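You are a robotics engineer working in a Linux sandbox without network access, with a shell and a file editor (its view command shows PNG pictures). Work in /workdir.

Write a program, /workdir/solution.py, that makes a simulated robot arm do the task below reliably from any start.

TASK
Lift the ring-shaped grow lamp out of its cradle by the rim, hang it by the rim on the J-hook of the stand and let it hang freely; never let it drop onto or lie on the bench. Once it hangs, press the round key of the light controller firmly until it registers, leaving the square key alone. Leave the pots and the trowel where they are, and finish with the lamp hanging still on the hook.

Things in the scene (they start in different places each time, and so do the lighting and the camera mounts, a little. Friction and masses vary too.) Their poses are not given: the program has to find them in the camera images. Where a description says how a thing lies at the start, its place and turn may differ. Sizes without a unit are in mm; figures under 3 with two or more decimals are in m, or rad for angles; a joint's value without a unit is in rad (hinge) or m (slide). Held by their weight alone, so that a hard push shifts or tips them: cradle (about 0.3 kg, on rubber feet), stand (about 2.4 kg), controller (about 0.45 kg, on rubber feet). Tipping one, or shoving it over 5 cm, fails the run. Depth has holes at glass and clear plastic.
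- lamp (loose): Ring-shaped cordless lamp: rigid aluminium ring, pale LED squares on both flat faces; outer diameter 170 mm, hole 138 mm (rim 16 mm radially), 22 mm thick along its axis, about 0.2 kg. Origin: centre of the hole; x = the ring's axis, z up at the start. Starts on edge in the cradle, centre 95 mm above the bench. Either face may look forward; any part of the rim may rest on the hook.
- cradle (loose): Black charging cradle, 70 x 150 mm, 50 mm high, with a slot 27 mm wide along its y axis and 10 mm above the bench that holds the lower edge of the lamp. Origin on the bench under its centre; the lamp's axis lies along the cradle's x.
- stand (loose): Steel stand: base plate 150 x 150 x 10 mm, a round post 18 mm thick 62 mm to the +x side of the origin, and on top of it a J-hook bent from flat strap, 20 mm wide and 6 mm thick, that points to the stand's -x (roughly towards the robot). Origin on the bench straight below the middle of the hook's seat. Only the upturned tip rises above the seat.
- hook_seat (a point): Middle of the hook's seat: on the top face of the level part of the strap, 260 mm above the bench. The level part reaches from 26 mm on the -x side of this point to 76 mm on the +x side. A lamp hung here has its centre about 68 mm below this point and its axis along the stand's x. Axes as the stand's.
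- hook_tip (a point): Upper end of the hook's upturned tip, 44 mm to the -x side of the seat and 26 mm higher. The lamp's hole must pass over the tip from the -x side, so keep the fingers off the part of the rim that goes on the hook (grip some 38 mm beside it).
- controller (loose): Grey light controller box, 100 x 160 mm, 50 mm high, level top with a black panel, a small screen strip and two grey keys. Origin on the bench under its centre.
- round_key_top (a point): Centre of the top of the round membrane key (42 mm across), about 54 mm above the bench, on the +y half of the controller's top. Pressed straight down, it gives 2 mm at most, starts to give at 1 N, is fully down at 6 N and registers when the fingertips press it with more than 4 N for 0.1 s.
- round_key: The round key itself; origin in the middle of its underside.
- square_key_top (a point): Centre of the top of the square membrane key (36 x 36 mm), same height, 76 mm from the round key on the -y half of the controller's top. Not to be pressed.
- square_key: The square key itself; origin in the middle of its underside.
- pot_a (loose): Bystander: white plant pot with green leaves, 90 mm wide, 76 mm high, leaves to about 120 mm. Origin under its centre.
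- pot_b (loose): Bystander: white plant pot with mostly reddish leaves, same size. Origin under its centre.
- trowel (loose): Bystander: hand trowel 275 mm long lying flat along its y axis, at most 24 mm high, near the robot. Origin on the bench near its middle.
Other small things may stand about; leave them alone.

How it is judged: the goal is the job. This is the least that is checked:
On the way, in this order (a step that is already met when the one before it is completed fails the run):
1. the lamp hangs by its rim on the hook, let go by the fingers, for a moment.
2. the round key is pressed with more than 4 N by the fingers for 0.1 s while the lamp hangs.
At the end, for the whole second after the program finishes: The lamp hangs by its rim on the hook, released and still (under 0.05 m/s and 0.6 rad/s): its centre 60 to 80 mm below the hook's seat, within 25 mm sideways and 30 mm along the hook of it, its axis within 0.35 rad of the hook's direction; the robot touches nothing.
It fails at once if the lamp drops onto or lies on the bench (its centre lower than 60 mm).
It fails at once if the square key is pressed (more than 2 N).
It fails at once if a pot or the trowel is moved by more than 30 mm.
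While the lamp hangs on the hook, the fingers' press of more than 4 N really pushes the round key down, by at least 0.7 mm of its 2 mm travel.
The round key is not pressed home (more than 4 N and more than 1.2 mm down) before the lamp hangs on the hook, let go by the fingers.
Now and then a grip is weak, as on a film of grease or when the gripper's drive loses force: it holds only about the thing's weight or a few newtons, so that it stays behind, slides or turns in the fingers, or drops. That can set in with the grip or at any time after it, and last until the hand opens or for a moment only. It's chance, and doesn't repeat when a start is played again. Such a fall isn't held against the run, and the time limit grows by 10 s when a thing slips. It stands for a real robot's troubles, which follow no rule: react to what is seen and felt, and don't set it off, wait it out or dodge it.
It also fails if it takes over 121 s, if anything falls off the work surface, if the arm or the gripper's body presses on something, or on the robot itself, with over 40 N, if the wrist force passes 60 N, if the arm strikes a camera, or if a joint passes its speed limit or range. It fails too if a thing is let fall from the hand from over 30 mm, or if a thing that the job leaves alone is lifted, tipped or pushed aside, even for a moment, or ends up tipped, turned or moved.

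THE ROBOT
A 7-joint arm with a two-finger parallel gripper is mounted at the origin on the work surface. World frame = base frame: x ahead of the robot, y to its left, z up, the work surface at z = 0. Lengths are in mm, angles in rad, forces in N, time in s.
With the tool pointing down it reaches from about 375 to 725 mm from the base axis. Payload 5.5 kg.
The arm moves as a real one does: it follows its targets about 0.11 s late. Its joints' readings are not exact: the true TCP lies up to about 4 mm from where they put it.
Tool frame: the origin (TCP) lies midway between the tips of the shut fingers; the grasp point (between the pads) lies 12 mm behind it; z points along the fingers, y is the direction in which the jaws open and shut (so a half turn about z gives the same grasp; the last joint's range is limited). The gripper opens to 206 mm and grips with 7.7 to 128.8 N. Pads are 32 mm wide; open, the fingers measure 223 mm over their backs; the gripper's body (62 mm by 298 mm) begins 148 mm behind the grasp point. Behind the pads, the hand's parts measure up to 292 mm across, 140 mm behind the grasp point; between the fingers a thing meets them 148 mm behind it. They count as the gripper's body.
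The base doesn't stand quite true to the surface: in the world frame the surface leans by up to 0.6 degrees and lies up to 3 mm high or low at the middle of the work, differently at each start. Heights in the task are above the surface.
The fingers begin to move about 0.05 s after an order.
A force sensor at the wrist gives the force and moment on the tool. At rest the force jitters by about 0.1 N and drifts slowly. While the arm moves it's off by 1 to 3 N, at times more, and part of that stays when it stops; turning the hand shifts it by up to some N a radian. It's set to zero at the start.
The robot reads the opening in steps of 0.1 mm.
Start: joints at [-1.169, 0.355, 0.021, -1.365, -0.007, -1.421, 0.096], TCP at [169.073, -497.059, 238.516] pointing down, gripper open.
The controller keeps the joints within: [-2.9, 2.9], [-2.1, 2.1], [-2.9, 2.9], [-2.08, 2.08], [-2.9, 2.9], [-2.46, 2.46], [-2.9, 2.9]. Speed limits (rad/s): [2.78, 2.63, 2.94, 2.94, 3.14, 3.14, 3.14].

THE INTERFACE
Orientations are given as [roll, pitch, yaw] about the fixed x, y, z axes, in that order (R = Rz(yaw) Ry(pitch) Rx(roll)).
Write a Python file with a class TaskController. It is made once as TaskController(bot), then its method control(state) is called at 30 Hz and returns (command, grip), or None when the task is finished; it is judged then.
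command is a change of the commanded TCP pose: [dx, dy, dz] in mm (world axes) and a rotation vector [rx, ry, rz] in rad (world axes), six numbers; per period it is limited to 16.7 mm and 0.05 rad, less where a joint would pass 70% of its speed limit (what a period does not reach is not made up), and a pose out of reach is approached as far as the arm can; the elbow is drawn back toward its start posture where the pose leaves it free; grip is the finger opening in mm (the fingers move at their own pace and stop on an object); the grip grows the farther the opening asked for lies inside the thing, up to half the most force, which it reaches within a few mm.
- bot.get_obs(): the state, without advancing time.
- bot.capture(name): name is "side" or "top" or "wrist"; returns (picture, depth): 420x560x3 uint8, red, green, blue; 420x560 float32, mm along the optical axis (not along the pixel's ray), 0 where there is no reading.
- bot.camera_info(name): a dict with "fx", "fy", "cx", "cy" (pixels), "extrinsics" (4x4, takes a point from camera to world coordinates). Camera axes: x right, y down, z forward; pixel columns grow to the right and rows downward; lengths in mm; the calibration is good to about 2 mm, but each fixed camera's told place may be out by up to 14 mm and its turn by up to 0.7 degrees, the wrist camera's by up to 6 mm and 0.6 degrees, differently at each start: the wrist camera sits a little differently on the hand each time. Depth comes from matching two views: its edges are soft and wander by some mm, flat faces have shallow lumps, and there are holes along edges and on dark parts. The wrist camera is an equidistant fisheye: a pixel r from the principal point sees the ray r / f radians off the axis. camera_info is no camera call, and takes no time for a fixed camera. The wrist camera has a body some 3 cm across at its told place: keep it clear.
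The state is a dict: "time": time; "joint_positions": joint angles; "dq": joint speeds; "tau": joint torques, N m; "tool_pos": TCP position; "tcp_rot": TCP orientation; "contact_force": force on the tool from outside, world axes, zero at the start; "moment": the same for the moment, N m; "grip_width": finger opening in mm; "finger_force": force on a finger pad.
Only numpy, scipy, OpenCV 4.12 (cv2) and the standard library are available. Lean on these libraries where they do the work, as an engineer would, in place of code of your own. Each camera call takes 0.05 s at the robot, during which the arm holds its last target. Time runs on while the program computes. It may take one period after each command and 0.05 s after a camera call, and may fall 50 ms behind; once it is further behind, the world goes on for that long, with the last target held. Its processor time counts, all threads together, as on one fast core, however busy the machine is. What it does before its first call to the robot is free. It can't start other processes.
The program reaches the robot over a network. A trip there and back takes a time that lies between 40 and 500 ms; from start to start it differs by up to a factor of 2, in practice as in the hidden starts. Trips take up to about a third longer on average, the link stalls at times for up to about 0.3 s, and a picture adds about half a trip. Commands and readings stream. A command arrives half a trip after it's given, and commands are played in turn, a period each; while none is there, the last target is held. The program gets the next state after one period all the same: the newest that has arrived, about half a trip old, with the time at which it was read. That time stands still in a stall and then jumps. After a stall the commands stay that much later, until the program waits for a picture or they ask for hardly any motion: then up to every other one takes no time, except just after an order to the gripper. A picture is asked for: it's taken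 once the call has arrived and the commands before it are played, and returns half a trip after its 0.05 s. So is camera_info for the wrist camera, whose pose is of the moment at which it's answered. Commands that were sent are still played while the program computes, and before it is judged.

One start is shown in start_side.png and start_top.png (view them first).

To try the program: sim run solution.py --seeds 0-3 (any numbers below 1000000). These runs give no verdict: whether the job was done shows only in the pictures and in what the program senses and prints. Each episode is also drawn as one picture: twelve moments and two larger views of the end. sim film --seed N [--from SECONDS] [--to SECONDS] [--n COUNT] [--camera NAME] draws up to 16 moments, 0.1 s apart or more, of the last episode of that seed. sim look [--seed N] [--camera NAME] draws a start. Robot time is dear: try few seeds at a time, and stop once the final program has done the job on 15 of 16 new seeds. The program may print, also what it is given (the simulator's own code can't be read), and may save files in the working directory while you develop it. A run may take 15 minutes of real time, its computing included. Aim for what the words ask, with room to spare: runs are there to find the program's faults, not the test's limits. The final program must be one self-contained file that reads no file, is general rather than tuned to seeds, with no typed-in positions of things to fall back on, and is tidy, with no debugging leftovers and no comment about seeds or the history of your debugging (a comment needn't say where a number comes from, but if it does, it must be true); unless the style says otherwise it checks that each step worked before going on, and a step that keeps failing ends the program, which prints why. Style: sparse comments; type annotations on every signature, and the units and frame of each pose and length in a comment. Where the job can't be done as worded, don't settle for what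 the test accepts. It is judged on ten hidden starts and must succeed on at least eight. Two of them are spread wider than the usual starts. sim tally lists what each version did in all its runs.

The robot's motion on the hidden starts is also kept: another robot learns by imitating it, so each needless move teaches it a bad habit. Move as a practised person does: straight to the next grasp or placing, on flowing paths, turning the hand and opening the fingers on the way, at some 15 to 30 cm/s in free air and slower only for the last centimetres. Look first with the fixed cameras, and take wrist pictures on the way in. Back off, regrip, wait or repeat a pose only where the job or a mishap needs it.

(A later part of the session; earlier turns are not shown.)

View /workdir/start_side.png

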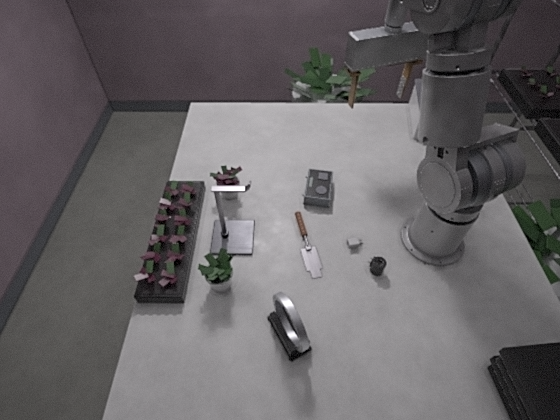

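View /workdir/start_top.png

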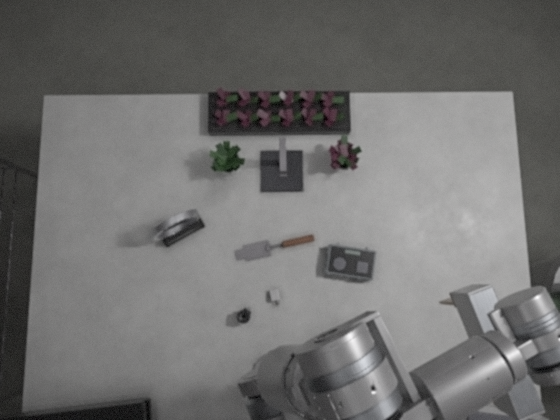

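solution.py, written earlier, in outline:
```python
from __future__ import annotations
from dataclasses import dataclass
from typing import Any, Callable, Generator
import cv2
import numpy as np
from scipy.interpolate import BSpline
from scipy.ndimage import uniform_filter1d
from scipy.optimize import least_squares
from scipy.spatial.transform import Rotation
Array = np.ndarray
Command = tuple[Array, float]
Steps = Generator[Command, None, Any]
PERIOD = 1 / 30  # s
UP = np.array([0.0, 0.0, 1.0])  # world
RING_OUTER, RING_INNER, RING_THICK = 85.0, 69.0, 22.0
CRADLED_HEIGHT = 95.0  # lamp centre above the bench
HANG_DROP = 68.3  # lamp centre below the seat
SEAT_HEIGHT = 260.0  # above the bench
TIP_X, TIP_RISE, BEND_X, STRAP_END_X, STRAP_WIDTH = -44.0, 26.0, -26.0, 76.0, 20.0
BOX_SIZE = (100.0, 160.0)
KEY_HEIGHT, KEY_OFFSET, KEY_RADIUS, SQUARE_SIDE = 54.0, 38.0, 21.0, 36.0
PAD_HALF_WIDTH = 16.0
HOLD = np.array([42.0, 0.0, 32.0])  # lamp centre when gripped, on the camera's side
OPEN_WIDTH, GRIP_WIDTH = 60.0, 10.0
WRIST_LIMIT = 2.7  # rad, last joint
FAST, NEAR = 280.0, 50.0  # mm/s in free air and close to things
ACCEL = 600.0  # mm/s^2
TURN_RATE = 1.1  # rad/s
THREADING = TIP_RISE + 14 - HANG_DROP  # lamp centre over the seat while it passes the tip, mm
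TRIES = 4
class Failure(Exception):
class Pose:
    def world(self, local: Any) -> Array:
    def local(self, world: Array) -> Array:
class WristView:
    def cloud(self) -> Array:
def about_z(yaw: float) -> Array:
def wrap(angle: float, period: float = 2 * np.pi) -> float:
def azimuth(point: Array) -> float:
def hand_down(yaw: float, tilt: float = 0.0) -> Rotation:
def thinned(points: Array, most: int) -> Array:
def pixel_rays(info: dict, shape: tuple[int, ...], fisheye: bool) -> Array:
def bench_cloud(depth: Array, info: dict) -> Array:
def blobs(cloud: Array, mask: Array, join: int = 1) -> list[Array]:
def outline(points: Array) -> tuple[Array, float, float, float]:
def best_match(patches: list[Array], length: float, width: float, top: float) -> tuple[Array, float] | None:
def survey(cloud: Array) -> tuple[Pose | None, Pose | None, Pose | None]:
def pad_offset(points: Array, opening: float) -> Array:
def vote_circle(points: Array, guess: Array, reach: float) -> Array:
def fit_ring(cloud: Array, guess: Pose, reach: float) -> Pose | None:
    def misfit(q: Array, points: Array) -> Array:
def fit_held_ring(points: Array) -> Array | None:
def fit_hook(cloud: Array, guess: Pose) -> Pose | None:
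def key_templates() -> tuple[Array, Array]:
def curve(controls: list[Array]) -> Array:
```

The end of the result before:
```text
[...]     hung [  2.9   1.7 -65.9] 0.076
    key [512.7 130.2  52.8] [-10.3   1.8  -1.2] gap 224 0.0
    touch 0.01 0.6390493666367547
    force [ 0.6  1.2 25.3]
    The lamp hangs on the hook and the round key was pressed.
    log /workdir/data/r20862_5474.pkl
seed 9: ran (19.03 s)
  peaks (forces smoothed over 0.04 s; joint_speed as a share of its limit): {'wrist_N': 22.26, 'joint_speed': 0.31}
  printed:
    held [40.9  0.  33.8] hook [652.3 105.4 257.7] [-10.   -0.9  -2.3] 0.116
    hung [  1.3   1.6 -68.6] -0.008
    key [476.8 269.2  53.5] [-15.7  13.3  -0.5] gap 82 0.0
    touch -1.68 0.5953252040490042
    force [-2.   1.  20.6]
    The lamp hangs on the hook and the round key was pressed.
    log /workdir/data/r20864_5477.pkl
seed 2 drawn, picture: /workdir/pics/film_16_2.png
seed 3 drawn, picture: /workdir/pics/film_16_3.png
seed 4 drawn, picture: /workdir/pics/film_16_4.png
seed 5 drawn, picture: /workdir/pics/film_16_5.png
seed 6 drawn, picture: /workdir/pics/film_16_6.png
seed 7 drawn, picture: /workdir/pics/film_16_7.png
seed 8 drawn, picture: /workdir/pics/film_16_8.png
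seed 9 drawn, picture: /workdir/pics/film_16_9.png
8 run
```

```bash
cd /workdir; python3 pl.py data/r20835_4495.pkl; cp pics/plot.png pics/plot5.png; cp pics/caps.png pics/caps5.png; python3 pl.py data/r20855_5468.pkl
cat > j.py <<'E'
import pickle,sys,numpy as np
np.set_printoptions(precision=2,suppress=True,linewidth=170)
L=pickle.load(open(sys.argv[1],'rb'))
for r in L['rows'][::int(sys.argv[2])]:
    s=r[0]; print('%.2f'%s['time'],s['tool_pos'].round(),s['tcp_rot'],s['joint_positions'],abs(s['dq']).max().round(2),r[3])
E
python3 j.py data/r20855_5468.pkl 8
```

View /workdir/pics/plot5.png

View /workdir/pics/caps5.png

View /workdir/pics/film_16_6.png

```text
0.00 [ 169. -497.  238.] [-3.14  0.   -1.24] [-1.17  0.36  0.02 -1.37 -0.01 -1.42  0.1 ] 0.0 pick_up/reach_over_lamp/move
0.94 [ 169. -497.  238.] [-3.14  0.   -1.24] [-1.17  0.36  0.02 -1.37 -0.01 -1.42  0.1 ] 0.0 pick_up/reach_over_lamp/move
1.21 [ 173. -494.  238.] [ 3.14  0.   -1.25] [-1.16  0.35  0.02 -1.37 -0.01 -1.42  0.11] 0.04 pick_up/reach_over_lamp/move
1.48 [ 183. -486.  238.] [ 3.14  0.   -1.25] [-1.14  0.34  0.02 -1.38 -0.01 -1.42  0.14] 0.33 pick_up/reach_over_lamp/move
1.75 [ 232. -449.  238.] [-3.14  0.   -1.28] [-1.03  0.31  0.03 -1.43 -0.01 -1.4   0.29] 0.78 pick_up/reach_over_lamp/move
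2.02 [ 293. -403.  239.] [-3.14  0.   -1.36] [-0.89  0.29  0.05 -1.45 -0.01 -1.4   0.52] 0.94 pick_up/reach_over_lamp/move
2.27 [ 350. -359.  239.] [-3.14  0.   -1.46] [-0.76  0.29  0.07 -1.45 -0.02 -1.4   0.77] 0.98 pick_up/reach_over_lamp/move
2.54 [ 412. -317.  240.] [-3.13 -0.   -1.57] [-0.63  0.32  0.09 -1.41 -0.03 -1.41  1.03] 0.93 pick_up/reach_over_lamp/move
2.82 [ 473. -271.  240.] [-3.13 -0.   -1.66] [-0.51  0.37  0.12 -1.34 -0.04 -1.43  1.27] 0.78 pick_up/reach_over_lamp/move
3.08 [ 529. -229.  239.] [-3.13 -0.   -1.71] [-0.42  0.43  0.15 -1.24 -0.06 -1.46  1.43] 0.45 pick_up/look/hold
3.88 [ 561. -207.  233.] [-3.14 -0.   -1.72] [-0.37  0.49  0.17 -1.17 -0.08 -1.49  1.51] 0.02 pick_up/move
4.12 [ 560. -208.  229.] [-3.14 -0.01 -1.72] [-0.36  0.49  0.16 -1.18 -0.08 -1.48  1.5 ] 0.26 pick_up/move
4.40 [ 552. -204.  186.] [ 3.14 -0.   -1.69] [-0.35  0.49  0.13 -1.29 -0.07 -1.36  1.47] 0.53 pick_up/move
4.67 [ 549. -202.  142.] [ 3.13 -0.   -1.69] [-0.34  0.52  0.11 -1.37 -0.06 -1.26  1.46] 0.21 pick_up/move
4.92 [ 553. -202.  132.] [-3.14 -0.   -1.69] [-0.33  0.53  0.1  -1.39 -0.06 -1.23  1.46] 0.05 pick_up/set_fingers/hold
5.20 [ 552. -202.  130.] [ 3.14 -0.   -1.69] [-0.33  0.53  0.1  -1.39 -0.05 -1.22  1.46] 0.02 pick_up/wait_for/hold
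5.47 [ 552. -201.  130.] [ 3.14 -0.   -1.69] [-0.33  0.53  0.09 -1.39 -0.05 -1.22  1.46] 0.02 carry/move
5.72 [ 552. -201.  130.] [ 3.14 -0.   -1.69] [-0.32  0.53  0.09 -1.39 -0.05 -1.22  1.46] 0.03 carry/move
5.99 [ 551. -202.  144.] [ 3.13 -0.   -1.69] [-0.32  0.53  0.09 -1.36 -0.05 -1.27  1.45] 0.29 carry/move
6.28 [ 550. -200.  196.] [ 3.14 -0.   -1.69] [-0.32  0.49  0.09 -1.27 -0.05 -1.38  1.46] 0.37 carry/move
6.53 [ 536. -170.  233.] [-3.14 -0.   -1.69] [-0.28  0.42  0.09 -1.28 -0.04 -1.44  1.5 ] 0.37 carry/move
6.81 [510. -97. 253.] [-3.14 -0.   -1.69] [-0.16  0.32  0.09 -1.37 -0.03 -1.45  1.62] 0.52 carry/move
7.07 [492. -29. 260.] [-3.14 -0.   -1.71] [-0.03  0.26  0.09 -1.43 -0.03 -1.45  1.77] 0.61 carry/move
7.33 [483.  45. 263.] [-3.14  0.   -1.72] [ 0.09  0.23  0.12 -1.46 -0.03 -1.45  1.93] 0.64 carry/move
7.60 [478. 122. 265.] [-3.14  0.   -1.73] [ 0.22  0.24  0.16 -1.44 -0.03 -1.46  2.11] 0.62 carry/move
7.88 [486. 198. 266.] [-3.14  0.01 -1.74] [ 0.33  0.3   0.2  -1.35 -0.06 -1.49  2.26] 0.53 carry/move
8.13 [504. 268. 267.] [-3.14  0.   -1.74] [ 0.41  0.4   0.25 -1.21 -0.09 -1.54  2.39] 0.66 carry/move
8.40 [524. 320. 267.] [-3.14  0.01 -1.74] [ 0.46  0.5   0.29 -1.05 -0.13 -1.6   2.45] 0.4 hang/look/hold
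9.00 [531. 330. 264.] [ 3.14  0.   -1.74] [ 0.48  0.54  0.29 -1.   -0.14 -1.62  2.47] 0.01 hang/move
9.27 [535. 328. 264.] [ 3.14 -0.   -1.74] [ 0.48  0.55  0.28 -0.99 -0.15 -1.63  2.45] 0.19 hang/move
9.53 [568. 317. 266.] [-3.14 -0.01 -1.72] [ 0.45  0.61  0.29 -0.88 -0.17 -1.68  2.4 ] 0.58 hang/move
9.80 [608. 312. 263.] [-3.14 -0.   -1.72] [ 0.42  0.7   0.33 -0.71 -0.22 -1.75  2.36] 0.54 hang/move
10.05 [626. 310. 240.] [-3.14 -0.   -1.72] [ 0.41  0.75  0.34 -0.69 -0.23 -1.73  2.34] 0.31 hang/move
10.33 [625. 307. 224.] [ 3.14 -0.01 -1.72] [ 0.41  0.75  0.32 -0.73 -0.22 -1.69  2.34] 0.02 hang/set_fingers/hold
10.60 [625. 306. 224.] [ 3.14 -0.01 -1.72] [ 0.41  0.75  0.31 -0.73 -0.21 -1.69  2.34] 0.02 hang/look/hold
11.19 [626. 308. 226.] [-3.14 -0.   -1.72] [ 0.41  0.75  0.3  -0.73 -0.21 -1.69  2.34] 0.01 press_key
11.45 [628. 310. 232.] [-3.14  0.   -1.72] [ 0.42  0.75  0.3  -0.71 -0.21 -1.7   2.33] 0.16 press_key
11.72 [626. 306. 258.] [-3.14 -0.   -1.72] [ 0.42  0.76  0.32 -0.62 -0.23 -1.79  2.33] 0.68 press_key
11.98 [630. 299. 317.] [-3.12 -0.01 -1.73] [ 0.44  0.84  0.49 -0.27 -0.43 -2.06  2.3 ] 1.74 press_key
12.22 [613. 313. 334.] [ 3.13  0.02 -1.69] [ 0.38  0.79  0.76 -0.29 -0.58 -2.11  2.32] 1.13 press_key
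12.52 [593. 253. 346.] [-3.14 -0.02 -1.72] [ 0.31  0.63  0.53 -0.61 -0.35 -1.97  2.33] 0.15 press_key
12.78 [572. 225. 325.] [-3.14 -0.   -1.7 ] [ 0.25  0.5   0.42 -0.89 -0.2  -1.78  2.28] 1.51 press_key
13.05 [541. 172. 280.] [-3.14 -0.   -1.71] [ 0.21  0.38  0.29 -1.2  -0.11 -1.57  2.19] 0.95 press_key
13.31 [523. 141. 216.] [-3.14 -0.   -1.71] [ 0.2   0.35  0.21 -1.42 -0.08 -1.37  2.13] 0.73 press_key
14.05 [513. 122. 143.] [-3.14  0.   -1.71] [ 0.23  0.39  0.13 -1.59 -0.05 -1.17  2.09] 0.01 press_key/move
14.29 [512. 122. 142.] [-3.14  0.   -1.71] [ 0.23  0.39  0.13 -1.59 -0.05 -1.17  2.09] 0.02 press_key/move
14.57 [509. 112. 133.] [-3.14  0.   -1.71] [ 0.23  0.39  0.1  -1.62 -0.04 -1.14  2.06] 0.25 press_key/move
14.84 [498.  85.  94.] [ 3.14 -0.   -1.72] [ 0.21  0.41  0.07 -1.7  -0.03 -1.03  2.01] 0.41 press_key/move
15.11 [497.  80.  64.] [ 3.14 -0.   -1.73] [ 0.22  0.45  0.05 -1.73 -0.03 -0.96  2.  ] 0.12 press_key
15.38 [499.  82.  62.] [ 3.14 -0.   -1.72] [ 0.23  0.46  0.04 -1.73 -0.02 -0.95  2.  ] 0.04 press_key
15.64 [498.  82.  59.] [ 3.14 -0.   -1.72] [ 0.23  0.46  0.03 -1.73 -0.02 -0.95  1.99] 0.03 press_key
15.89 [497.  82.  57.] [ 3.14 -0.   -1.72] [ 0.24  0.47  0.02 -1.73 -0.01 -0.95  1.99] 0.03 press_key
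16.18 [498.  82.  56.] [ 3.14 -0.   -1.72] [ 0.24  0.47  0.02 -1.73 -0.01 -0.94  1.99] 0.03 press_key/hold
16.43 [498.  82.  54.] [ 3.14 -0.   -1.72] [ 0.25  0.47  0.01 -1.73 -0.   -0.94  1.98] 0.03 press_key/hold
16.71 [498.  82.  54.] [ 3.14 -0.   -1.72] [ 0.25  0.48  0.   -1.73 -0.   -0.94  1.98] 0.02 press_key/hold
16.98 [499.  82.  54.] [ 3.14 -0.   -1.72] [ 0.26  0.48 -0.   -1.73  0.   -0.94  1.98] 0.02 press_key/move
17.24 [499.  82.  54.] [ 3.14 -0.   -1.72] [ 0.26  0.48 -0.01 -1.73  0.01 -0.94  1.97] 0.01 press_key/move
17.52 [500.  82.  56.] [ 3.14 -0.   -1.72] [ 0.26  0.48 -0.01 -1.72  0.01 -0.94  1.97] 0.13 press_key/move
```

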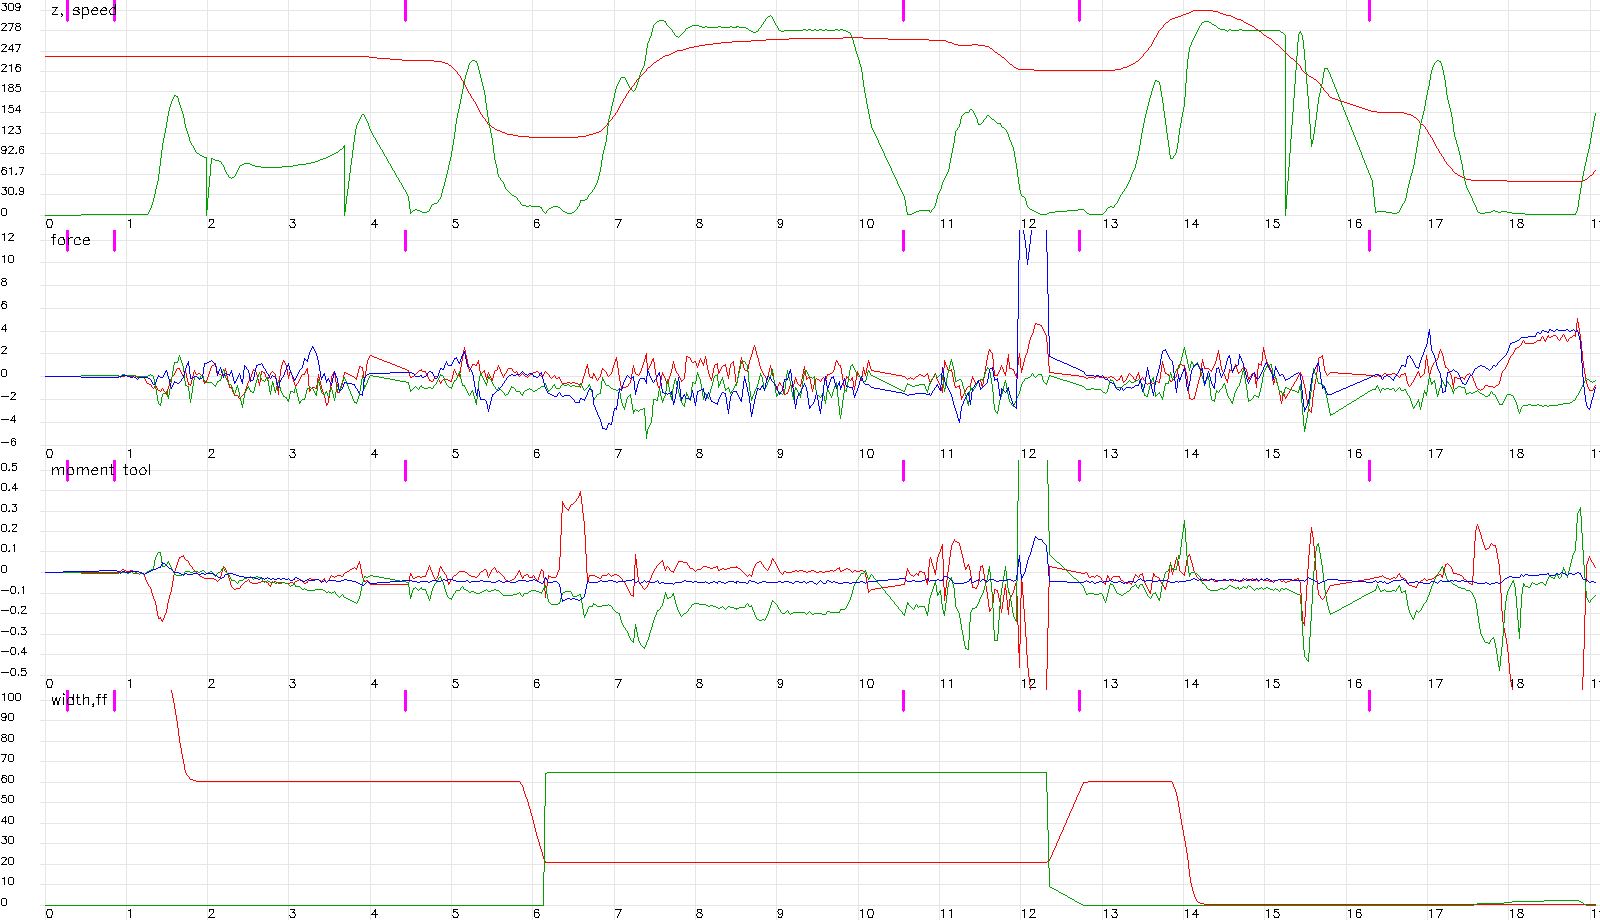

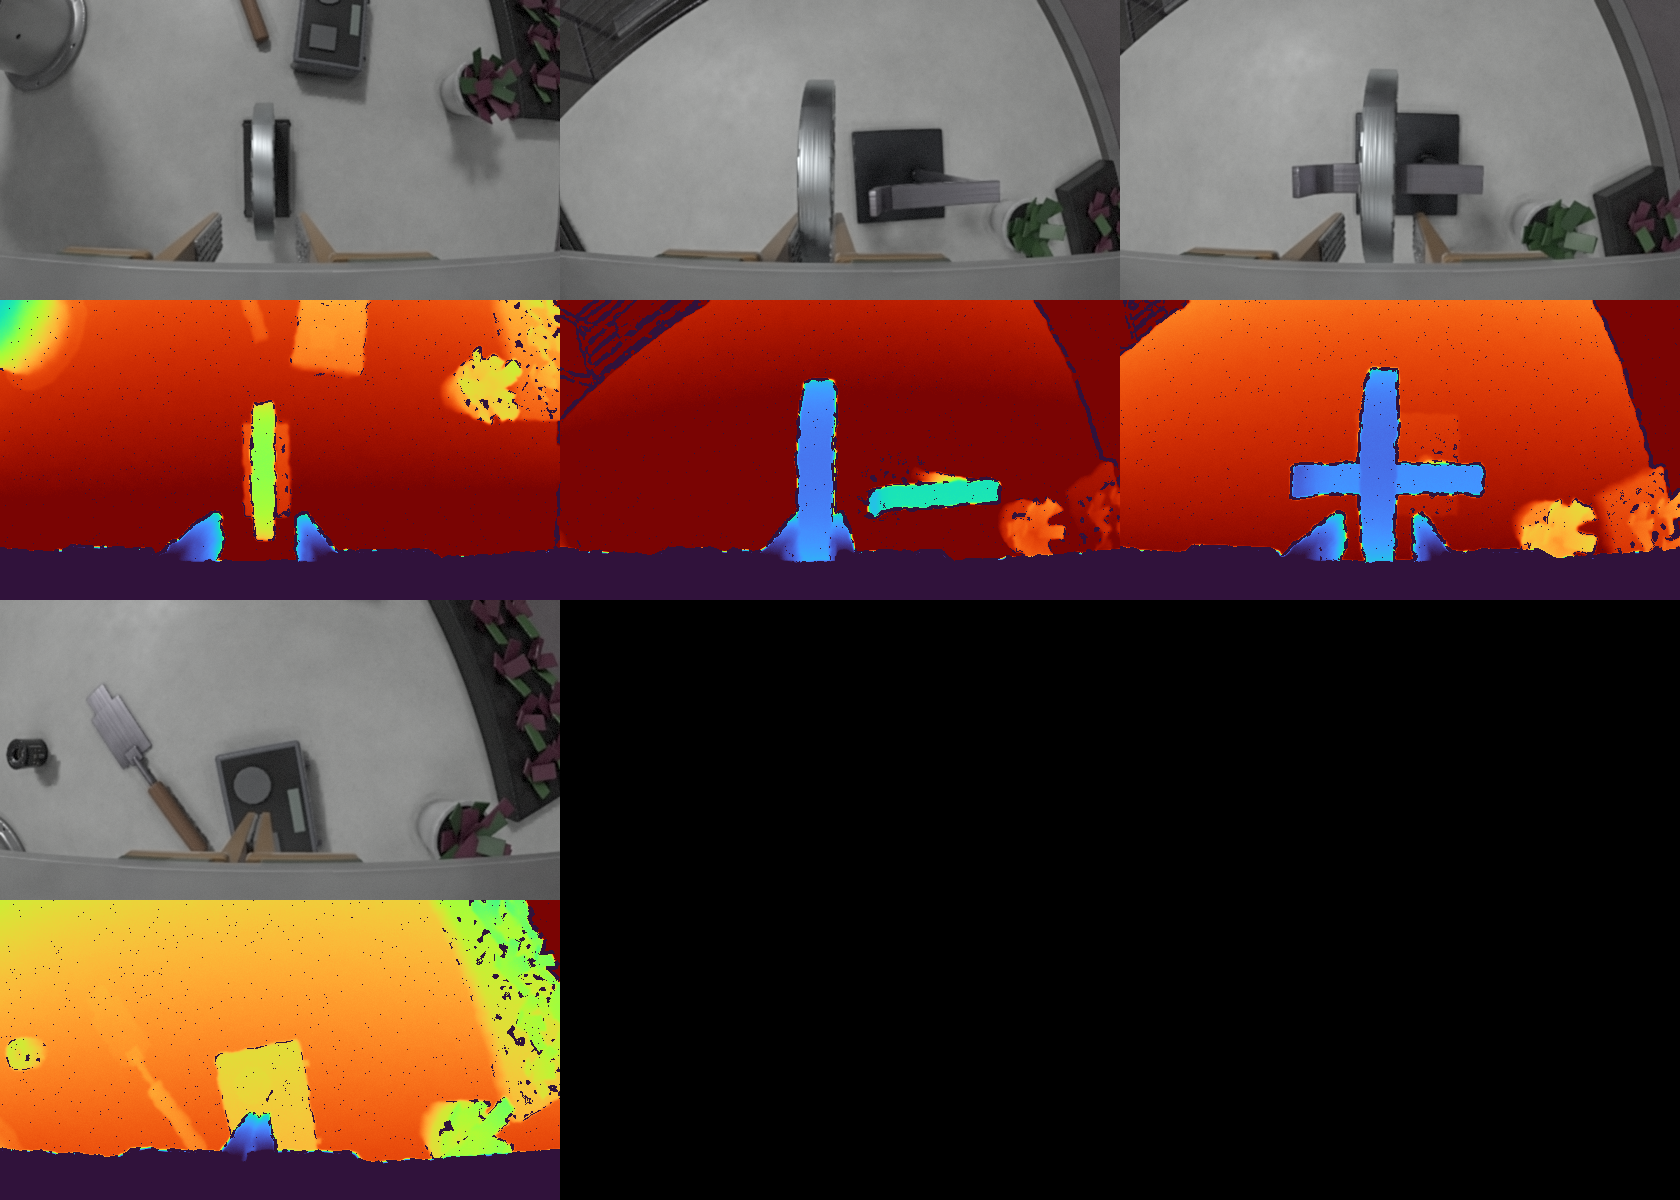

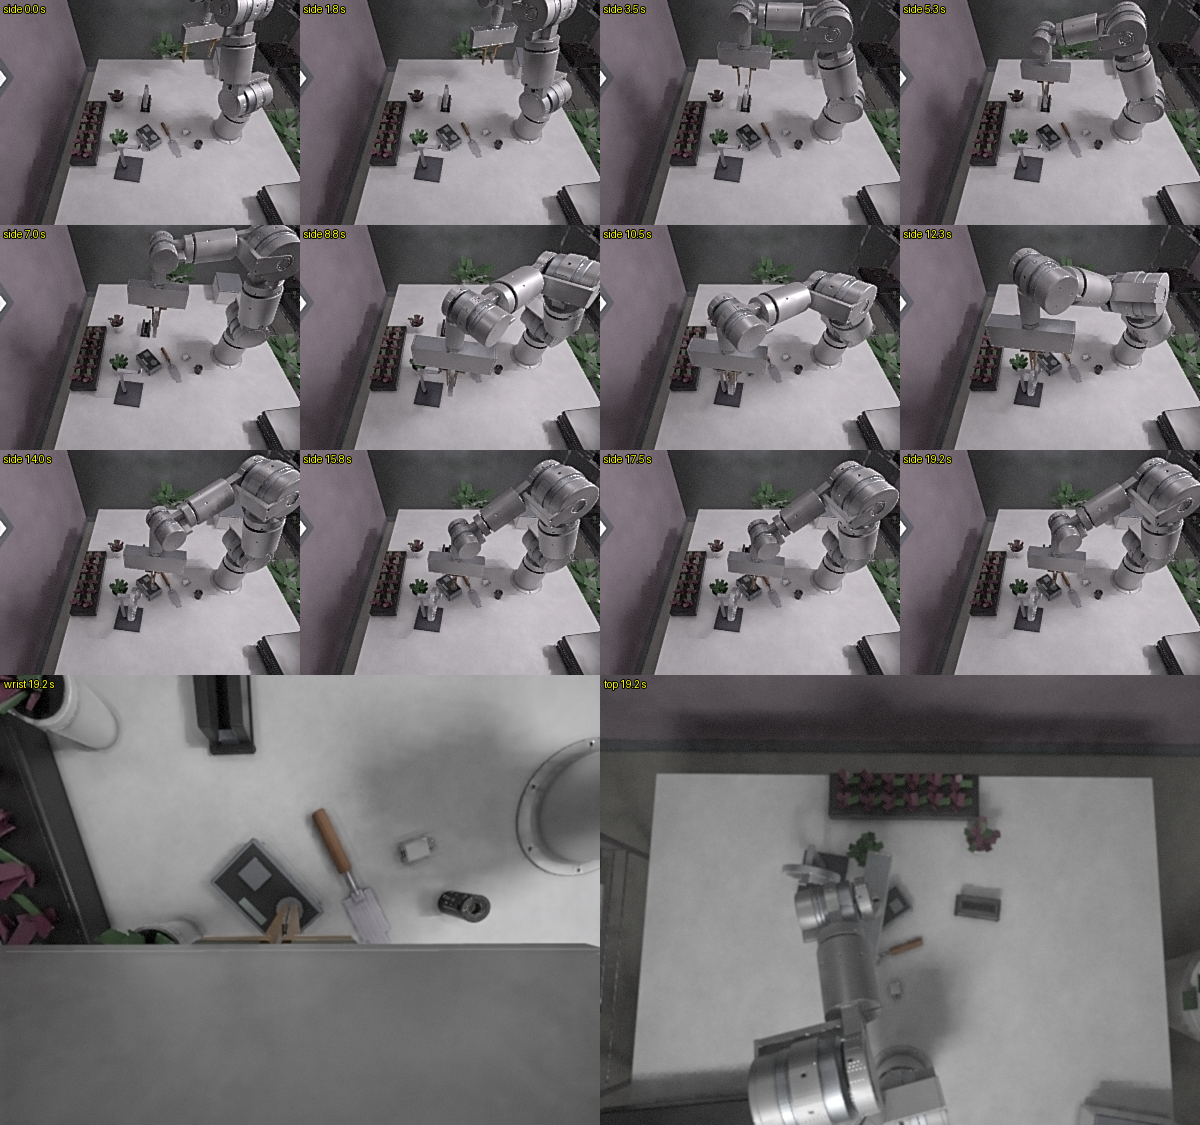

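```bash
cd /workdir; cat > an.py <<'E'
import pickle,glob,numpy as np,cv2
from solution import *
import solution as S
from scipy.optimize import least_squares
np.set_printoptions(precision=2,suppress=True,linewidth=170)
Ro=Rotation
Ls=[pickle.load(open(f,'rb')) for f in sorted(glob.glob('data/r*.pkl'))]
Q=np.array([r[0]['joint_positions'] for L in Ls for r in L['rows'][::15]]);P=np.array([r[0]['tool_pos'] for L in Ls for r in L['rows'][::15]])
def res(p):
    W=P+[0,0,p[3]]-[0,0,p[0]]
    return np.linalg.norm(W,axis=1)-np.sqrt(p[1]**2+p[1]**2+2*p[1]**2*np.cos(Q[:,3])+p[2])
r=least_squares(lambda p:res([0,p[0],p[1],p[2]]),[400,0,200],loss='soft_l1');print('arm',r.x,np.std(r.fun))
class B:
    def __init__(s,L): s.L=L;s.i=-1
    def camera_info(s,n): return s.L['info'][n]
    def capture(s,n): s.i+=1; return s.L['caps'][s.i][1]
    def get_obs(s): return s.L['caps'][s.i][2]
def view(c,L,k):
    _,(im,d),st,_=L['caps'][k]
    return WristView(im,c.wrist_points(d),st['tool_pos'],Ro.from_euler('xyz',st['tcp_rot']))
if __name__=='__main__':
  F=[]
  for L in Ls:
    c=TaskController(B(L)); c.look_around()
    v=view(c,L,3); h=fit_hook(v.cloud(),c.hook); 
    v2=view(c,L,4); l=fit_ring(v2.cloud(),Pose(h.world([3,0,-68]),h.yaw),12.)
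    loc=h.local(v2.cloud()); s=loc[(abs(loc[:,2])<6)&(abs(loc[:,1])<25)&(loc[:,0]>20)&(loc[:,0]<70)]
    held=fit_held_ring(v.points)
    rel=[r[0] for r in L['rows'] if r[0]['finger_force']>60][-1]
    Fm=max(r[0]['contact_force'][2] for r in L['rows'] if r[0]['finger_force']>60 and r[0]['tool_pos'][2]>200)
    atrel=h.local(rel['tool_pos']+Ro.from_euler('xyz',rel['tcp_rot']).apply(held))
    # z features
    d=L['caps'][1][1][1]; im=L['caps'][1][1][0]; Pt=c.rays*d[...,None]+c.eye_pos
    cols=slice(180,380); body=Pt[:,cols][(d[:,cols]>62)&(d[:,cols]<90)]; fx=np.median(body[:,0])
    ry=c.rays[:,cols]; 
    with np.errstate(all='ignore'): zf=c.eye_pos[2]+ry[...,2]*(fx-c.eye_pos[0])/ry[...,0]
    w=(zf>-185)&(zf<-130)&(ry[...,0]<0); dd=d[:,cols][w]; zz=np.sort(zf[w]); near=((dd>0)&(dd<150)).sum(); far=(dd>=150).sum()
    edge=(zz[near]+zz[-far])/2
    pts=c.wrist_points(d); m=(abs(pts[:,2]+40)<25)&(abs(pts[:,0])<9)
    sc=(np.median(pts[m&(abs(pts[:,1]-103)<10),1])-np.median(pts[m&(abs(pts[:,1]+103)<10),1]))/L['caps'][1][2]['grip_width']
    v3=view(c,L,5); key=c.find_key(v3,Pose(c.box.world([0,38,0]),c.box.yaw))[0]
    t=[r[0] for r in L['rows'][L['caps'][5][3]:] if r[0]['finger_force']>0.3][0]
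    e=t['tool_pos'][2]+max(0,2*t['finger_force']-1)/2.5-key[2]
    print('hook2 y,z',np.median(s,0)[1:],'ring',h.local(l.pos),'at release',atrel,'F %.0f'%Fm,'| face %.1f edge %.1f scale %.3f touch %.1f'%(fx,edge,sc,e))
    F.append([edge,(sc-1)*100,1,e])
  F=np.array(F)
  for cols in ([0,2],[0,1,2]):
    co=np.linalg.lstsq(F[:,cols],F[:,3],rcond=None)[0];print(co,F[:,cols]@co-F[:,3])
E
python3 an.py
```

```text
arm [  422.76 -6800.08   135.92] 8.197636957290415
hook2 y,z [3.63 0.52] ring [  2.86   1.5  -68.41] at release [  3.73   1.29 -69.12] F 5 | face 31.7 edge -169.2 scale 0.996 touch -3.8
hook2 y,z [-1.39  0.48] ring [  2.32  -0.54 -68.38] at release [  1.96  -3.09 -69.08] F 31 | face 32.1 edge -167.9 scale 1.003 touch -2.2
hook2 y,z [-0.39  0.87] ring [  1.96   0.48 -67.99] at release [  1.97  -2.94 -68.58] F 33 | face 32.0 edge -163.0 scale 1.000 touch 4.9
hook2 y,z [-2.25  1.32] ring [  2.51  -0.12 -68.28] at release [  1.6   -3.69 -68.23] F -0 | face 31.8 edge -169.9 scale 1.002 touch -2.9
hook2 y,z [1.44 0.03] ring [  1.61   4.8  -68.04] at release [  3.01  -2.18 -67.22] F 2 | face 31.3 edge -165.8 scale 1.006 touch 2.4
hook2 y,z [5.04 1.75] ring [  5.6    9.37 -65.81] at release [  5.38  -1.68 -67.71] F 19 | face 31.4 edge -164.4 scale 1.009 touch 4.4
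hook2 y,z [-0.2   2.25] ring [  4.13   4.92 -65.82] at release [  3.72  -4.21 -69.97] F 12 | face 32.2 edge -171.3 scale 1.007 touch -2.2
hook2 y,z [4.07 0.6 ] ring [  1.47   5.68 -68.17] at release [  2.2    2.81 -67.5 ] F 1 | face 32.6 edge -168.1 scale 1.007 touch 0.8
hook2 y,z [-0.68  2.71] ring [  2.61   1.71 -65.95] at release [ -0.04  -1.54 -68.55] F 29 | face 31.9 edge -168.2 scale 1.006 touch 0.1
hook2 y,z [ 1.56 -0.23] ring [  1.1    1.67 -68.61] at release [  1.2   -0.35 -67.86] F -1 | face 30.7 edge -168.8 scale 1.001 touch -1.6
[  1.09 182.81] [ 2.04  1.96  0.21  0.46 -0.41 -0.87 -1.85 -1.27 -0.67  0.39]
[  1.05   2.65 175.57] [ 0.08  1.9  -0.85  0.2   0.02  0.4  -0.82 -0.47 -0.16 -0.29]
```

```bash
cd /workdir; cat > an2.py <<'E'
from an import *
for L in Ls:
    rows=L['rows']; off=np.array([169.073, -497.059, 238.516])-L['caps'][1][2]['tool_pos']; out=[]
    for c in L['caps'][2:]:
        i=c[3]; true=rows[i-1][1]+off; e=c[2]['tool_pos']-true
        off=-e; out.append(np.round(e,1))
    print(*out,'| end',np.round(rows[-18][0]['tool_pos']-rows[-30][1]-off,1))
L=Ls[3];rows=L['rows'];i=L['caps'][3][3];j=L['caps'][4][3]
for r in rows[i-3:j+14]: print('%.2f'%r[0]['time'],r[0]['tool_pos'],r[1],r[0]['tcp_rot']*100,r[0]['joint_positions']*100)
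def fk(q,p):
    R=np.eye(3);x=np.array([0,0,p[0]])
    ax=['z','y','z','y','z','y','z'];sg=[1,1,1,-1,1,-1,1];ln=[0,0,p[1],0,p[2],0,p[3]]
    for a,s,l,t in zip(ax,sg,ln,q):
        R=R@Ro.from_euler(a,s*t).as_matrix(); x=x+R[:,2]*l
    return x
r=least_squares(lambda p:np.ravel([fk(q,p)-x for q,x in zip(Q[::4],P[::4])]),[300,400,400,400],loss='soft_l1');print(r.x,np.std(r.fun))
E
python3 an2.py
```

```text
arm [  422.76 -6800.08   135.92] 8.197636957290415
[-0.3  0.3  0.7] [-0.3 -1.4 -0.2] [ 0.2 -0.   0. ] [-0.  -1.5  0.5] | end [0.1 0.1 1.1]
[-0.  -2.3  0.9] [1.1 2.5 0.4] [-0.1  0.  -0.1] [ 1.1 -1.3  1.4] | end [0.6 0.5 1.5]
[ 0.7 -2.8  0.9] [-0.4  1.2  0.1] [-1.  -1.2 -0.9] [ 0.5 -0.7  1.4] | end [-0.3 -1.1  0.2]
[-0.5 -0.8  0.4] [ 0.7  2.2 -0.1] [ 0.6 -0.4  0.5] [ 0.5 -2.4  0.5] | end [0.4 0.2 0.3]
[-0.  -1.2  0.9] [-0.1  0.2  0. ] [-0.1 -0.5  0. ] [0.7 0.3 1.4] | end [-0.  -0.7  0.7]
[-1.8 -1.6  0.3] [ 0.3 -1.   1.3] [ 0.6 -0.5 -0.3] [0.9 0.7 1. ] | end [ 0.5 -0.   0.1]
[-0.1  0.9  0.1] [-1.9  1.8  0.6] [ 0.4 -2.6 -0.4] [  4.    3.6 -11.7] | end [  2.4   2.9 -13.3]
[0.3 1.5 0.2] [ 0.3 -2.7  0.4] [-0.1 -0.2 -0. ] [ 0.8 -0.6  1.1] | end [ 0.1 -0.4  0.1]
[ 2.7 -3.1  1. ] [1.6 1.8 0.4] [-0.2  0.1 -0.7] [ 0.6 -1.3  1.2] | end [ 0.  -0.3  0.4]
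[-0.7  0.5 -0.6] [-0.3  0.1  0.4] [-0.  -0.2 -0. ] [-0.3 -1.   0.2] | end [-0.  -0.   0.3]
8.03 [ 506.03 -220.03  265.68] [ 505.65 -252.28  263.7 ] [-313.95    0.03 -187.03] [ -31.59   41.68   -1.6  -120.22    0.69 -152.05  153.95]
8.07 [ 505.2  -228.06  265.61] [ 505.65 -252.28  263.7 ] [-313.94    0.03 -187.92] [ -33.01   42.27   -1.62 -119.37    0.71 -152.32  153.4 ]
8.10 [ 504.74 -232.42  265.54] [ 505.65 -252.28  263.7 ] [-313.94    0.03 -188.34] [ -33.78   42.59   -1.62 -118.89    0.71 -152.47  153.05]
8.12 [ 504.3  -236.42  265.46] [ 506.99 -249.34  263.15] [-313.95    0.02 -188.67] [ -34.49   42.91   -1.62 -118.43    0.71 -152.61  152.68]
8.62 [ 506.76 -249.62  263.22] [ 507.24 -249.42  263.1 ] [ 314.13    0.37 -188.33] [ -37.85   44.7     0.08 -116.09    0.33 -153.43  150.54]
8.66 [ 506.72 -249.75  263.24] [ 507.81 -249.6   263.  ] [ 314.13    0.33 -188.32] [ -37.85   44.7     0.08 -116.09    0.3  -153.43  150.54]
8.69 [ 506.68 -249.86  263.25] [ 508.81 -249.92  262.83] [ 314.13    0.31 -188.33] [ -37.85   44.7     0.08 -116.08    0.27 -153.43  150.54]
8.71 [ 506.66 -249.9   263.25] [ 510.38 -250.42  262.57] [ 314.13    0.3  -188.32] [ -37.85   44.7     0.08 -116.09    0.26 -153.43  150.54]
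8.74 [ 506.64 -249.98  263.27] [ 512.54 -251.11  262.24] [ 314.13    0.28 -188.32] [ -37.85   44.7     0.08 -116.08    0.25 -153.43  150.54]
8.79 [ 506.57 -250.13  263.28] [ 515.37 -252.01  261.86] [ 314.13    0.26 -188.34] [ -37.86   44.7     0.08 -116.08    0.23 -153.43  150.54]
8.82 [ 506.49 -250.29  263.3 ] [ 518.83 -253.11  261.46] [ 314.13    0.25 -188.36] [ -37.88   44.7     0.08 -116.08    0.21 -153.43  150.54]
8.86 [ 506.42 -250.46  263.3 ] [ 522.8  -254.37  261.09] [ 314.13    0.24 -188.38] [ -37.9    44.7     0.08 -116.08    0.2  -153.43  150.54]
8.89 [ 506.3 -250.7  263.3] [ 527.16 -255.74  260.78] [ 314.12    0.22 -188.41] [ -37.94   44.7     0.08 -116.09    0.18 -153.43  150.54]
8.93 [ 506.17 -251.02  263.32] [ 531.77 -257.2   260.53] [ 314.12    0.19 -188.44] [ -37.98   44.7     0.1  -116.08    0.15 -153.43  150.54]
8.96 [ 506.12 -251.35  263.34] [ 536.52 -258.7   260.35] [ 314.12    0.16 -188.46] [ -38.05   44.7     0.16 -116.08    0.09 -153.43  150.54]
8.98 [ 506.14 -251.54  263.33] [ 541.29 -260.2   260.21] [ 314.11    0.14 -188.45] [ -38.11   44.71    0.23 -116.05    0.04 -153.45  150.54]
9.01 [ 506.27 -251.68  263.31] [ 546.06 -261.71  260.1 ] [ 314.09    0.14 -188.42] [ -38.17   44.75    0.33 -115.99   -0.01 -153.5   150.54]
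9.06 [ 507.12 -252.02  263.22] [ 550.82 -263.21  259.97] [ 314.05    0.13 -188.34] [ -38.32   44.94    0.59 -115.7    -0.14 -153.63  150.56]
9.08 [ 507.96 -252.29  263.12] [ 555.59 -264.71  259.78] [ 314.04    0.12 -188.35] [ -38.4    45.12    0.77 -115.43   -0.23 -153.73  150.65]
9.11 [ 509.15 -252.68  263.01] [ 560.35 -266.21  259.44] [ 314.04    0.1  -188.34] [ -38.49   45.37    0.98 -115.06   -0.34 -153.86  150.74]
9.15 [ 512.   -253.65  262.75] [ 565.05 -267.69  258.86] [ 314.04    0.03 -188.28] [ -38.66   45.97    1.41 -114.17   -0.6  -154.15  150.9 ]
9.17 [ 513.45 -254.15  262.62] [ 569.56 -269.11  257.94] [ 314.04   -0.01 -188.23] [ -38.73   46.28    1.61 -113.71   -0.73 -154.29  150.96]
9.22 [ 518.92 -255.93  262.18] [ 573.75 -270.43  256.57] [ 314.07   -0.14 -188.03] [ -38.95   47.43    2.31 -111.98   -1.2  -154.84  151.17]
9.24 [ 522.16 -256.92  261.93] [ 577.53 -271.62  254.69] [ 314.09   -0.2  -187.92] [ -39.07   48.12    2.72 -110.93   -1.46 -155.18  151.29]
9.28 [ 528.06 -258.63  261.5 ] [ 580.82 -272.65  252.27] [ 314.12   -0.26 -187.77] [ -39.3    49.38    3.44 -108.97   -1.9  -155.85  151.53]
9.32 [ 533.05 -260.02  261.18] [ 583.58 -273.52  249.31] [ 314.14   -0.28 -187.69] [ -39.51   50.48    4.07 -107.25   -2.25 -156.47  151.75]
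9.35 [ 538.15 -261.48  260.87] [ 585.85 -274.24  245.87] [ 314.15   -0.28 -187.64] [ -39.73   51.62    4.71 -105.43   -2.6  -157.15  152.  ]
9.38 [ 542.   -262.63  260.68] [ 587.58 -274.78  242.12] [-314.15   -0.27 -187.61] [ -39.91   52.48    5.2  -104.02   -2.88 -157.69  152.19]
9.42 [ 548.33 -264.61  260.37] [ 588.81 -275.17  238.32] [-314.12   -0.27 -187.6 ] [ -40.21   53.94    6.03 -101.62   -3.36 -158.62  152.52]
9.43 [ 550.84 -265.42  260.24] [ 589.63 -275.43  234.73] [-314.11   -0.26 -187.6 ] [ -40.32   54.53    6.37 -100.66   -3.56 -159.    152.65]
9.49 [ 559.47 -268.3   259.68] [ 590.12 -275.58  231.6 ] [-314.06   -0.26 -187.62] [ -40.73   56.58    7.54  -97.28   -4.3  -160.32  153.11]
9.52 [ 563.16 -269.52  259.31] [ 590.4  -275.67  229.01] [-314.03   -0.26 -187.62] [ -40.89   57.45    8.03  -95.87   -4.62 -160.85  153.3 ]
9.55 [ 568.03 -271.11  258.6 ] [ 590.57 -275.72  226.86] [-313.96   -0.25 -187.63] [ -41.08   58.59    8.68  -94.06   -5.04 -161.47  153.55]
9.57 [ 571.64 -272.28  257.85] [ 590.65 -275.75  225.12] [-313.89   -0.24 -187.63] [ -41.22   59.41    9.13  -92.8    -5.35 -161.85  153.72]
9.62 [ 578.5  -274.38  255.58] [ 590.69 -275.76  223.77] [-313.72   -0.21 -187.62] [ -41.44   60.96    9.94  -90.68   -5.89 -162.29  154.01]
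9.64 [ 580.61 -275.01  254.56] [ 590.71 -275.77  222.77] [-313.66   -0.19 -187.62] [ -41.5    61.43   10.17  -90.13   -6.04 -162.33  154.1 ]
9.68 [ 584.54 -276.11  251.32] [ 590.72 -275.77  222.09] [-313.69   -0.15 -187.63] [ -41.61   62.47   10.63  -89.15   -6.36 -162.33  154.29]
9.72 [ 585.97 -276.41  247.08] [ 590.72 -275.77  221.74] [-314.1    -0.12 -187.64] [ -41.67   63.29   10.91  -88.84   -6.57 -162.24  154.44]
9.76 [ 587.04 -276.69  243.37] [ 590.72 -275.77  221.6 ] [ 314.03   -0.11 -187.66] [ -41.69   63.79   11.01  -88.98   -6.67 -161.81  154.53]
9.79 [ 588.44 -277.2   239.7 ] [ 590.72 -275.77  221.57] [ 314.04   -0.12 -187.68] [ -41.69   64.13   11.02  -89.37   -6.71 -161.05  154.59]
9.82 [ 589.53 -277.52  236.05] [ 590.72 -275.77  221.57] [ 314.1    -0.12 -187.69] [ -41.69   64.35   11.02  -90.     -6.73 -160.16  154.63]
9.86 [ 589.9  -277.45  232.57] [ 590.72 -275.77  221.57] [ 314.06   -0.12 -187.66] [ -41.69   64.45   11.02  -90.77   -6.73 -159.32  154.66]
9.88 [ 589.7  -277.23  230.17] [ 590.72 -275.77  221.57] [ 313.97   -0.11 -187.64] [ -41.69   64.47   11.02  -91.39   -6.73 -158.77  154.68]
9.93 [ 588.83 -276.69  226.6 ] [ 590.72 -275.77  221.57] [ 313.75   -0.11 -187.6 ] [ -41.69   64.47   11.02  -92.37   -6.73 -158.02  154.7 ]
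9.95 [ 588.26 -276.36  224.73] [ 590.72 -275.77  221.57] [ 313.6    -0.11 -187.58] [ -41.69   64.47   11.02  -92.89   -6.73 -157.65  154.72]
9.98 [ 587.71 -276.03  222.7 ] [ 590.72 -275.77  221.57] [ 313.46   -0.1  -187.57] [ -41.69   64.47   11.02  -93.44   -6.73 -157.24  154.74]
10.02 [ 587.49 -275.86  221.29] [ 590.72 -275.77  221.57] [ 313.41   -0.1  -187.56] [ -41.69   64.47   11.02  -93.83   -6.73 -156.9   154.76]
10.06 [ 587.67 -275.86  220.32] [ 590.72 -275.77  221.57] [ 313.44   -0.1  -187.57] [ -41.69   64.47   11.02  -94.1    -6.74 -156.6   154.79]
10.08 [ 587.95 -276.01  220.12] [ 590.72 -275.77  221.57] [ 313.51   -0.12 -187.58] [ -41.69   64.47   11.02  -94.15   -6.75 -156.48  154.81]
10.12 [ 588.34 -276.43  220.15] [ 590.72 -275.77  221.57] [ 313.62   -0.18 -187.61] [ -41.69   64.47   11.02  -94.16   -6.81 -156.37  154.83]
10.16 [ 588.58 -276.91  220.19] [ 590.72 -275.77  221.57] [ 313.7    -0.26 -187.64] [ -41.69   64.47   11.02  -94.16   -6.88 -156.29  154.86]
10.19 [ 588.58 -277.3   220.22] [ 590.72 -275.77  221.57] [ 313.73   -0.31 -187.69] [ -41.71   64.47   11.02  -94.16   -6.93 -156.25  154.89]
10.22 [ 588.55 -277.6   220.25] [ 590.72 -275.77  221.57] [ 313.74   -0.34 -187.73] [ -41.73   64.47   11.02  -94.16   -6.97 -156.24  154.91]
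10.24 [ 588.48 -277.9   220.26] [ 590.72 -275.77  221.57] [ 313.75   -0.37 -187.78] [ -41.76   64.47   11.02  -94.16   -7.   -156.23  154.93]
10.29 [ 588.35 -278.52  220.29] [ 590.72 -275.77  221.57] [ 313.77   -0.42 -187.87] [ -41.83   64.47   11.05  -94.16   -7.06 -156.21  154.97]
10.32 [ 588.38 -278.74  220.28] [ 590.72 -275.77  221.57] [ 313.79   -0.43 -187.9 ] [ -41.88   64.47   11.11  -94.16   -7.11 -156.2   155.  ]
10.35 [ 588.47 -278.8   220.27] [ 590.63 -278.34  222.41] [ 313.8    -0.43 -187.91] [ -41.92   64.46   11.17  -94.16   -7.14 -156.19  155.02]
10.78 [ 590.64 -278.35  222.27] [ 590.63 -278.34  222.74] [-314.01   -0.28 -187.77] [ -42.33   64.1    12.16  -94.16   -7.53 -156.11  155.26]
10.81 [ 590.65 -278.34  222.3 ] [ 590.63 -278.34  223.24] [-314.01   -0.28 -187.77] [ -42.33   64.09   12.16  -94.16   -7.53 -156.11  155.26]
10.84 [ 590.65 -278.34  222.3 ] [ 590.63 -278.34  223.91] [-314.01   -0.28 -187.77] [ -42.33   64.09   12.16  -94.16   -7.53 -156.11  155.26]
10.89 [ 590.64 -278.34  222.29] [ 590.63 -278.34  224.83] [-314.01   -0.28 -187.77] [ -42.33   64.09   12.16  -94.16   -7.53 -156.11  155.26]
10.92 [ 590.59 -278.34  222.25] [ 590.63 -278.34  225.93] [-314.02   -0.28 -187.77] [ -42.33   64.09   12.16  -94.17   -7.53 -156.11  155.26]
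10.95 [ 590.5  -278.3   222.17] [ 590.63 -278.34  227.23] [-314.04   -0.28 -187.77] [ -42.33   64.09   12.16  -94.19   -7.54 -156.11  155.26]
10.97 [ 590.42 -278.26  222.09] [ 590.63 -278.34  228.81] [-314.06   -0.28 -187.77] [ -42.33   64.09   12.16  -94.21   -7.54 -156.11  155.26]
11.03 [ 590.23 -278.19  221.94] [ 590.63 -278.34  230.8 ] [-314.1    -0.28 -187.77] [ -42.33   64.09   12.16  -94.25   -7.53 -156.11  155.26]
11.06 [ 590.15 -278.15  221.87] [ 590.63 -278.34  233.25] [-314.12   -0.28 -187.77] [ -42.33   64.09   12.16  -94.27   -7.53 -156.11  155.27]
11.08 [ 590.15 -278.11  221.85] [ 590.63 -278.33  236.22] [-314.13   -0.27 -187.77] [ -42.33   64.09   12.17  -94.28   -7.54 -156.11  155.28]
11.11 [ 590.19 -278.11  221.85] [ 590.62 -278.31  239.8 ] [-314.12   -0.28 -187.77] [ -42.34   64.09   12.19  -94.28   -7.56 -156.11  155.29]
11.13 [ 590.23 -278.15  221.85] [ 590.62 -278.28  244.06] [-314.12   -0.29 -187.76] [ -42.35   64.09   12.24  -94.28   -7.6  -156.11  155.31]
11.18 [ 590.38 -278.18  221.95] [ 590.61 -278.21  248.99] [-314.1    -0.31 -187.74] [ -42.39   64.07   12.35  -94.28   -7.68 -156.11  155.34]
[-606.57  536.41  347.51 -393.16] 23.568709382884915
```

```bash
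cd /workdir; cat > an3.py <<'E'
from an import *
def frames(q):
    R=np.eye(3);out=[R]
    for a,s,t in zip('zyzyzyz',[1,1,1,-1,1,-1,1],q):
        R=R@Ro.from_euler(a,s*t).as_matrix(); out.append(R)
    return out
A=np.array([np.hstack(frames(q)) for q in Q]).reshape(-1,24)
x=np.linalg.lstsq(A,P.ravel(),rcond=1e-5)[0];print(x.reshape(8,3),np.std(A@x-P.ravel()))
E
python3 an3.py
```

```text
arm [  422.76 -6800.08   135.92] 8.197636957290415
[[  0.    -0.   166.49]
 [  0.    49.9  166.49]
 [ -0.    49.9  229.14]
 [  0.   -41.34 229.14]
 [  0.   -41.34 182.73]
 [ -0.   -31.9  182.72]
 [  0.   -31.9  234.62]
 [  0.     0.   234.62]] 2.2848982503264987e-13
```

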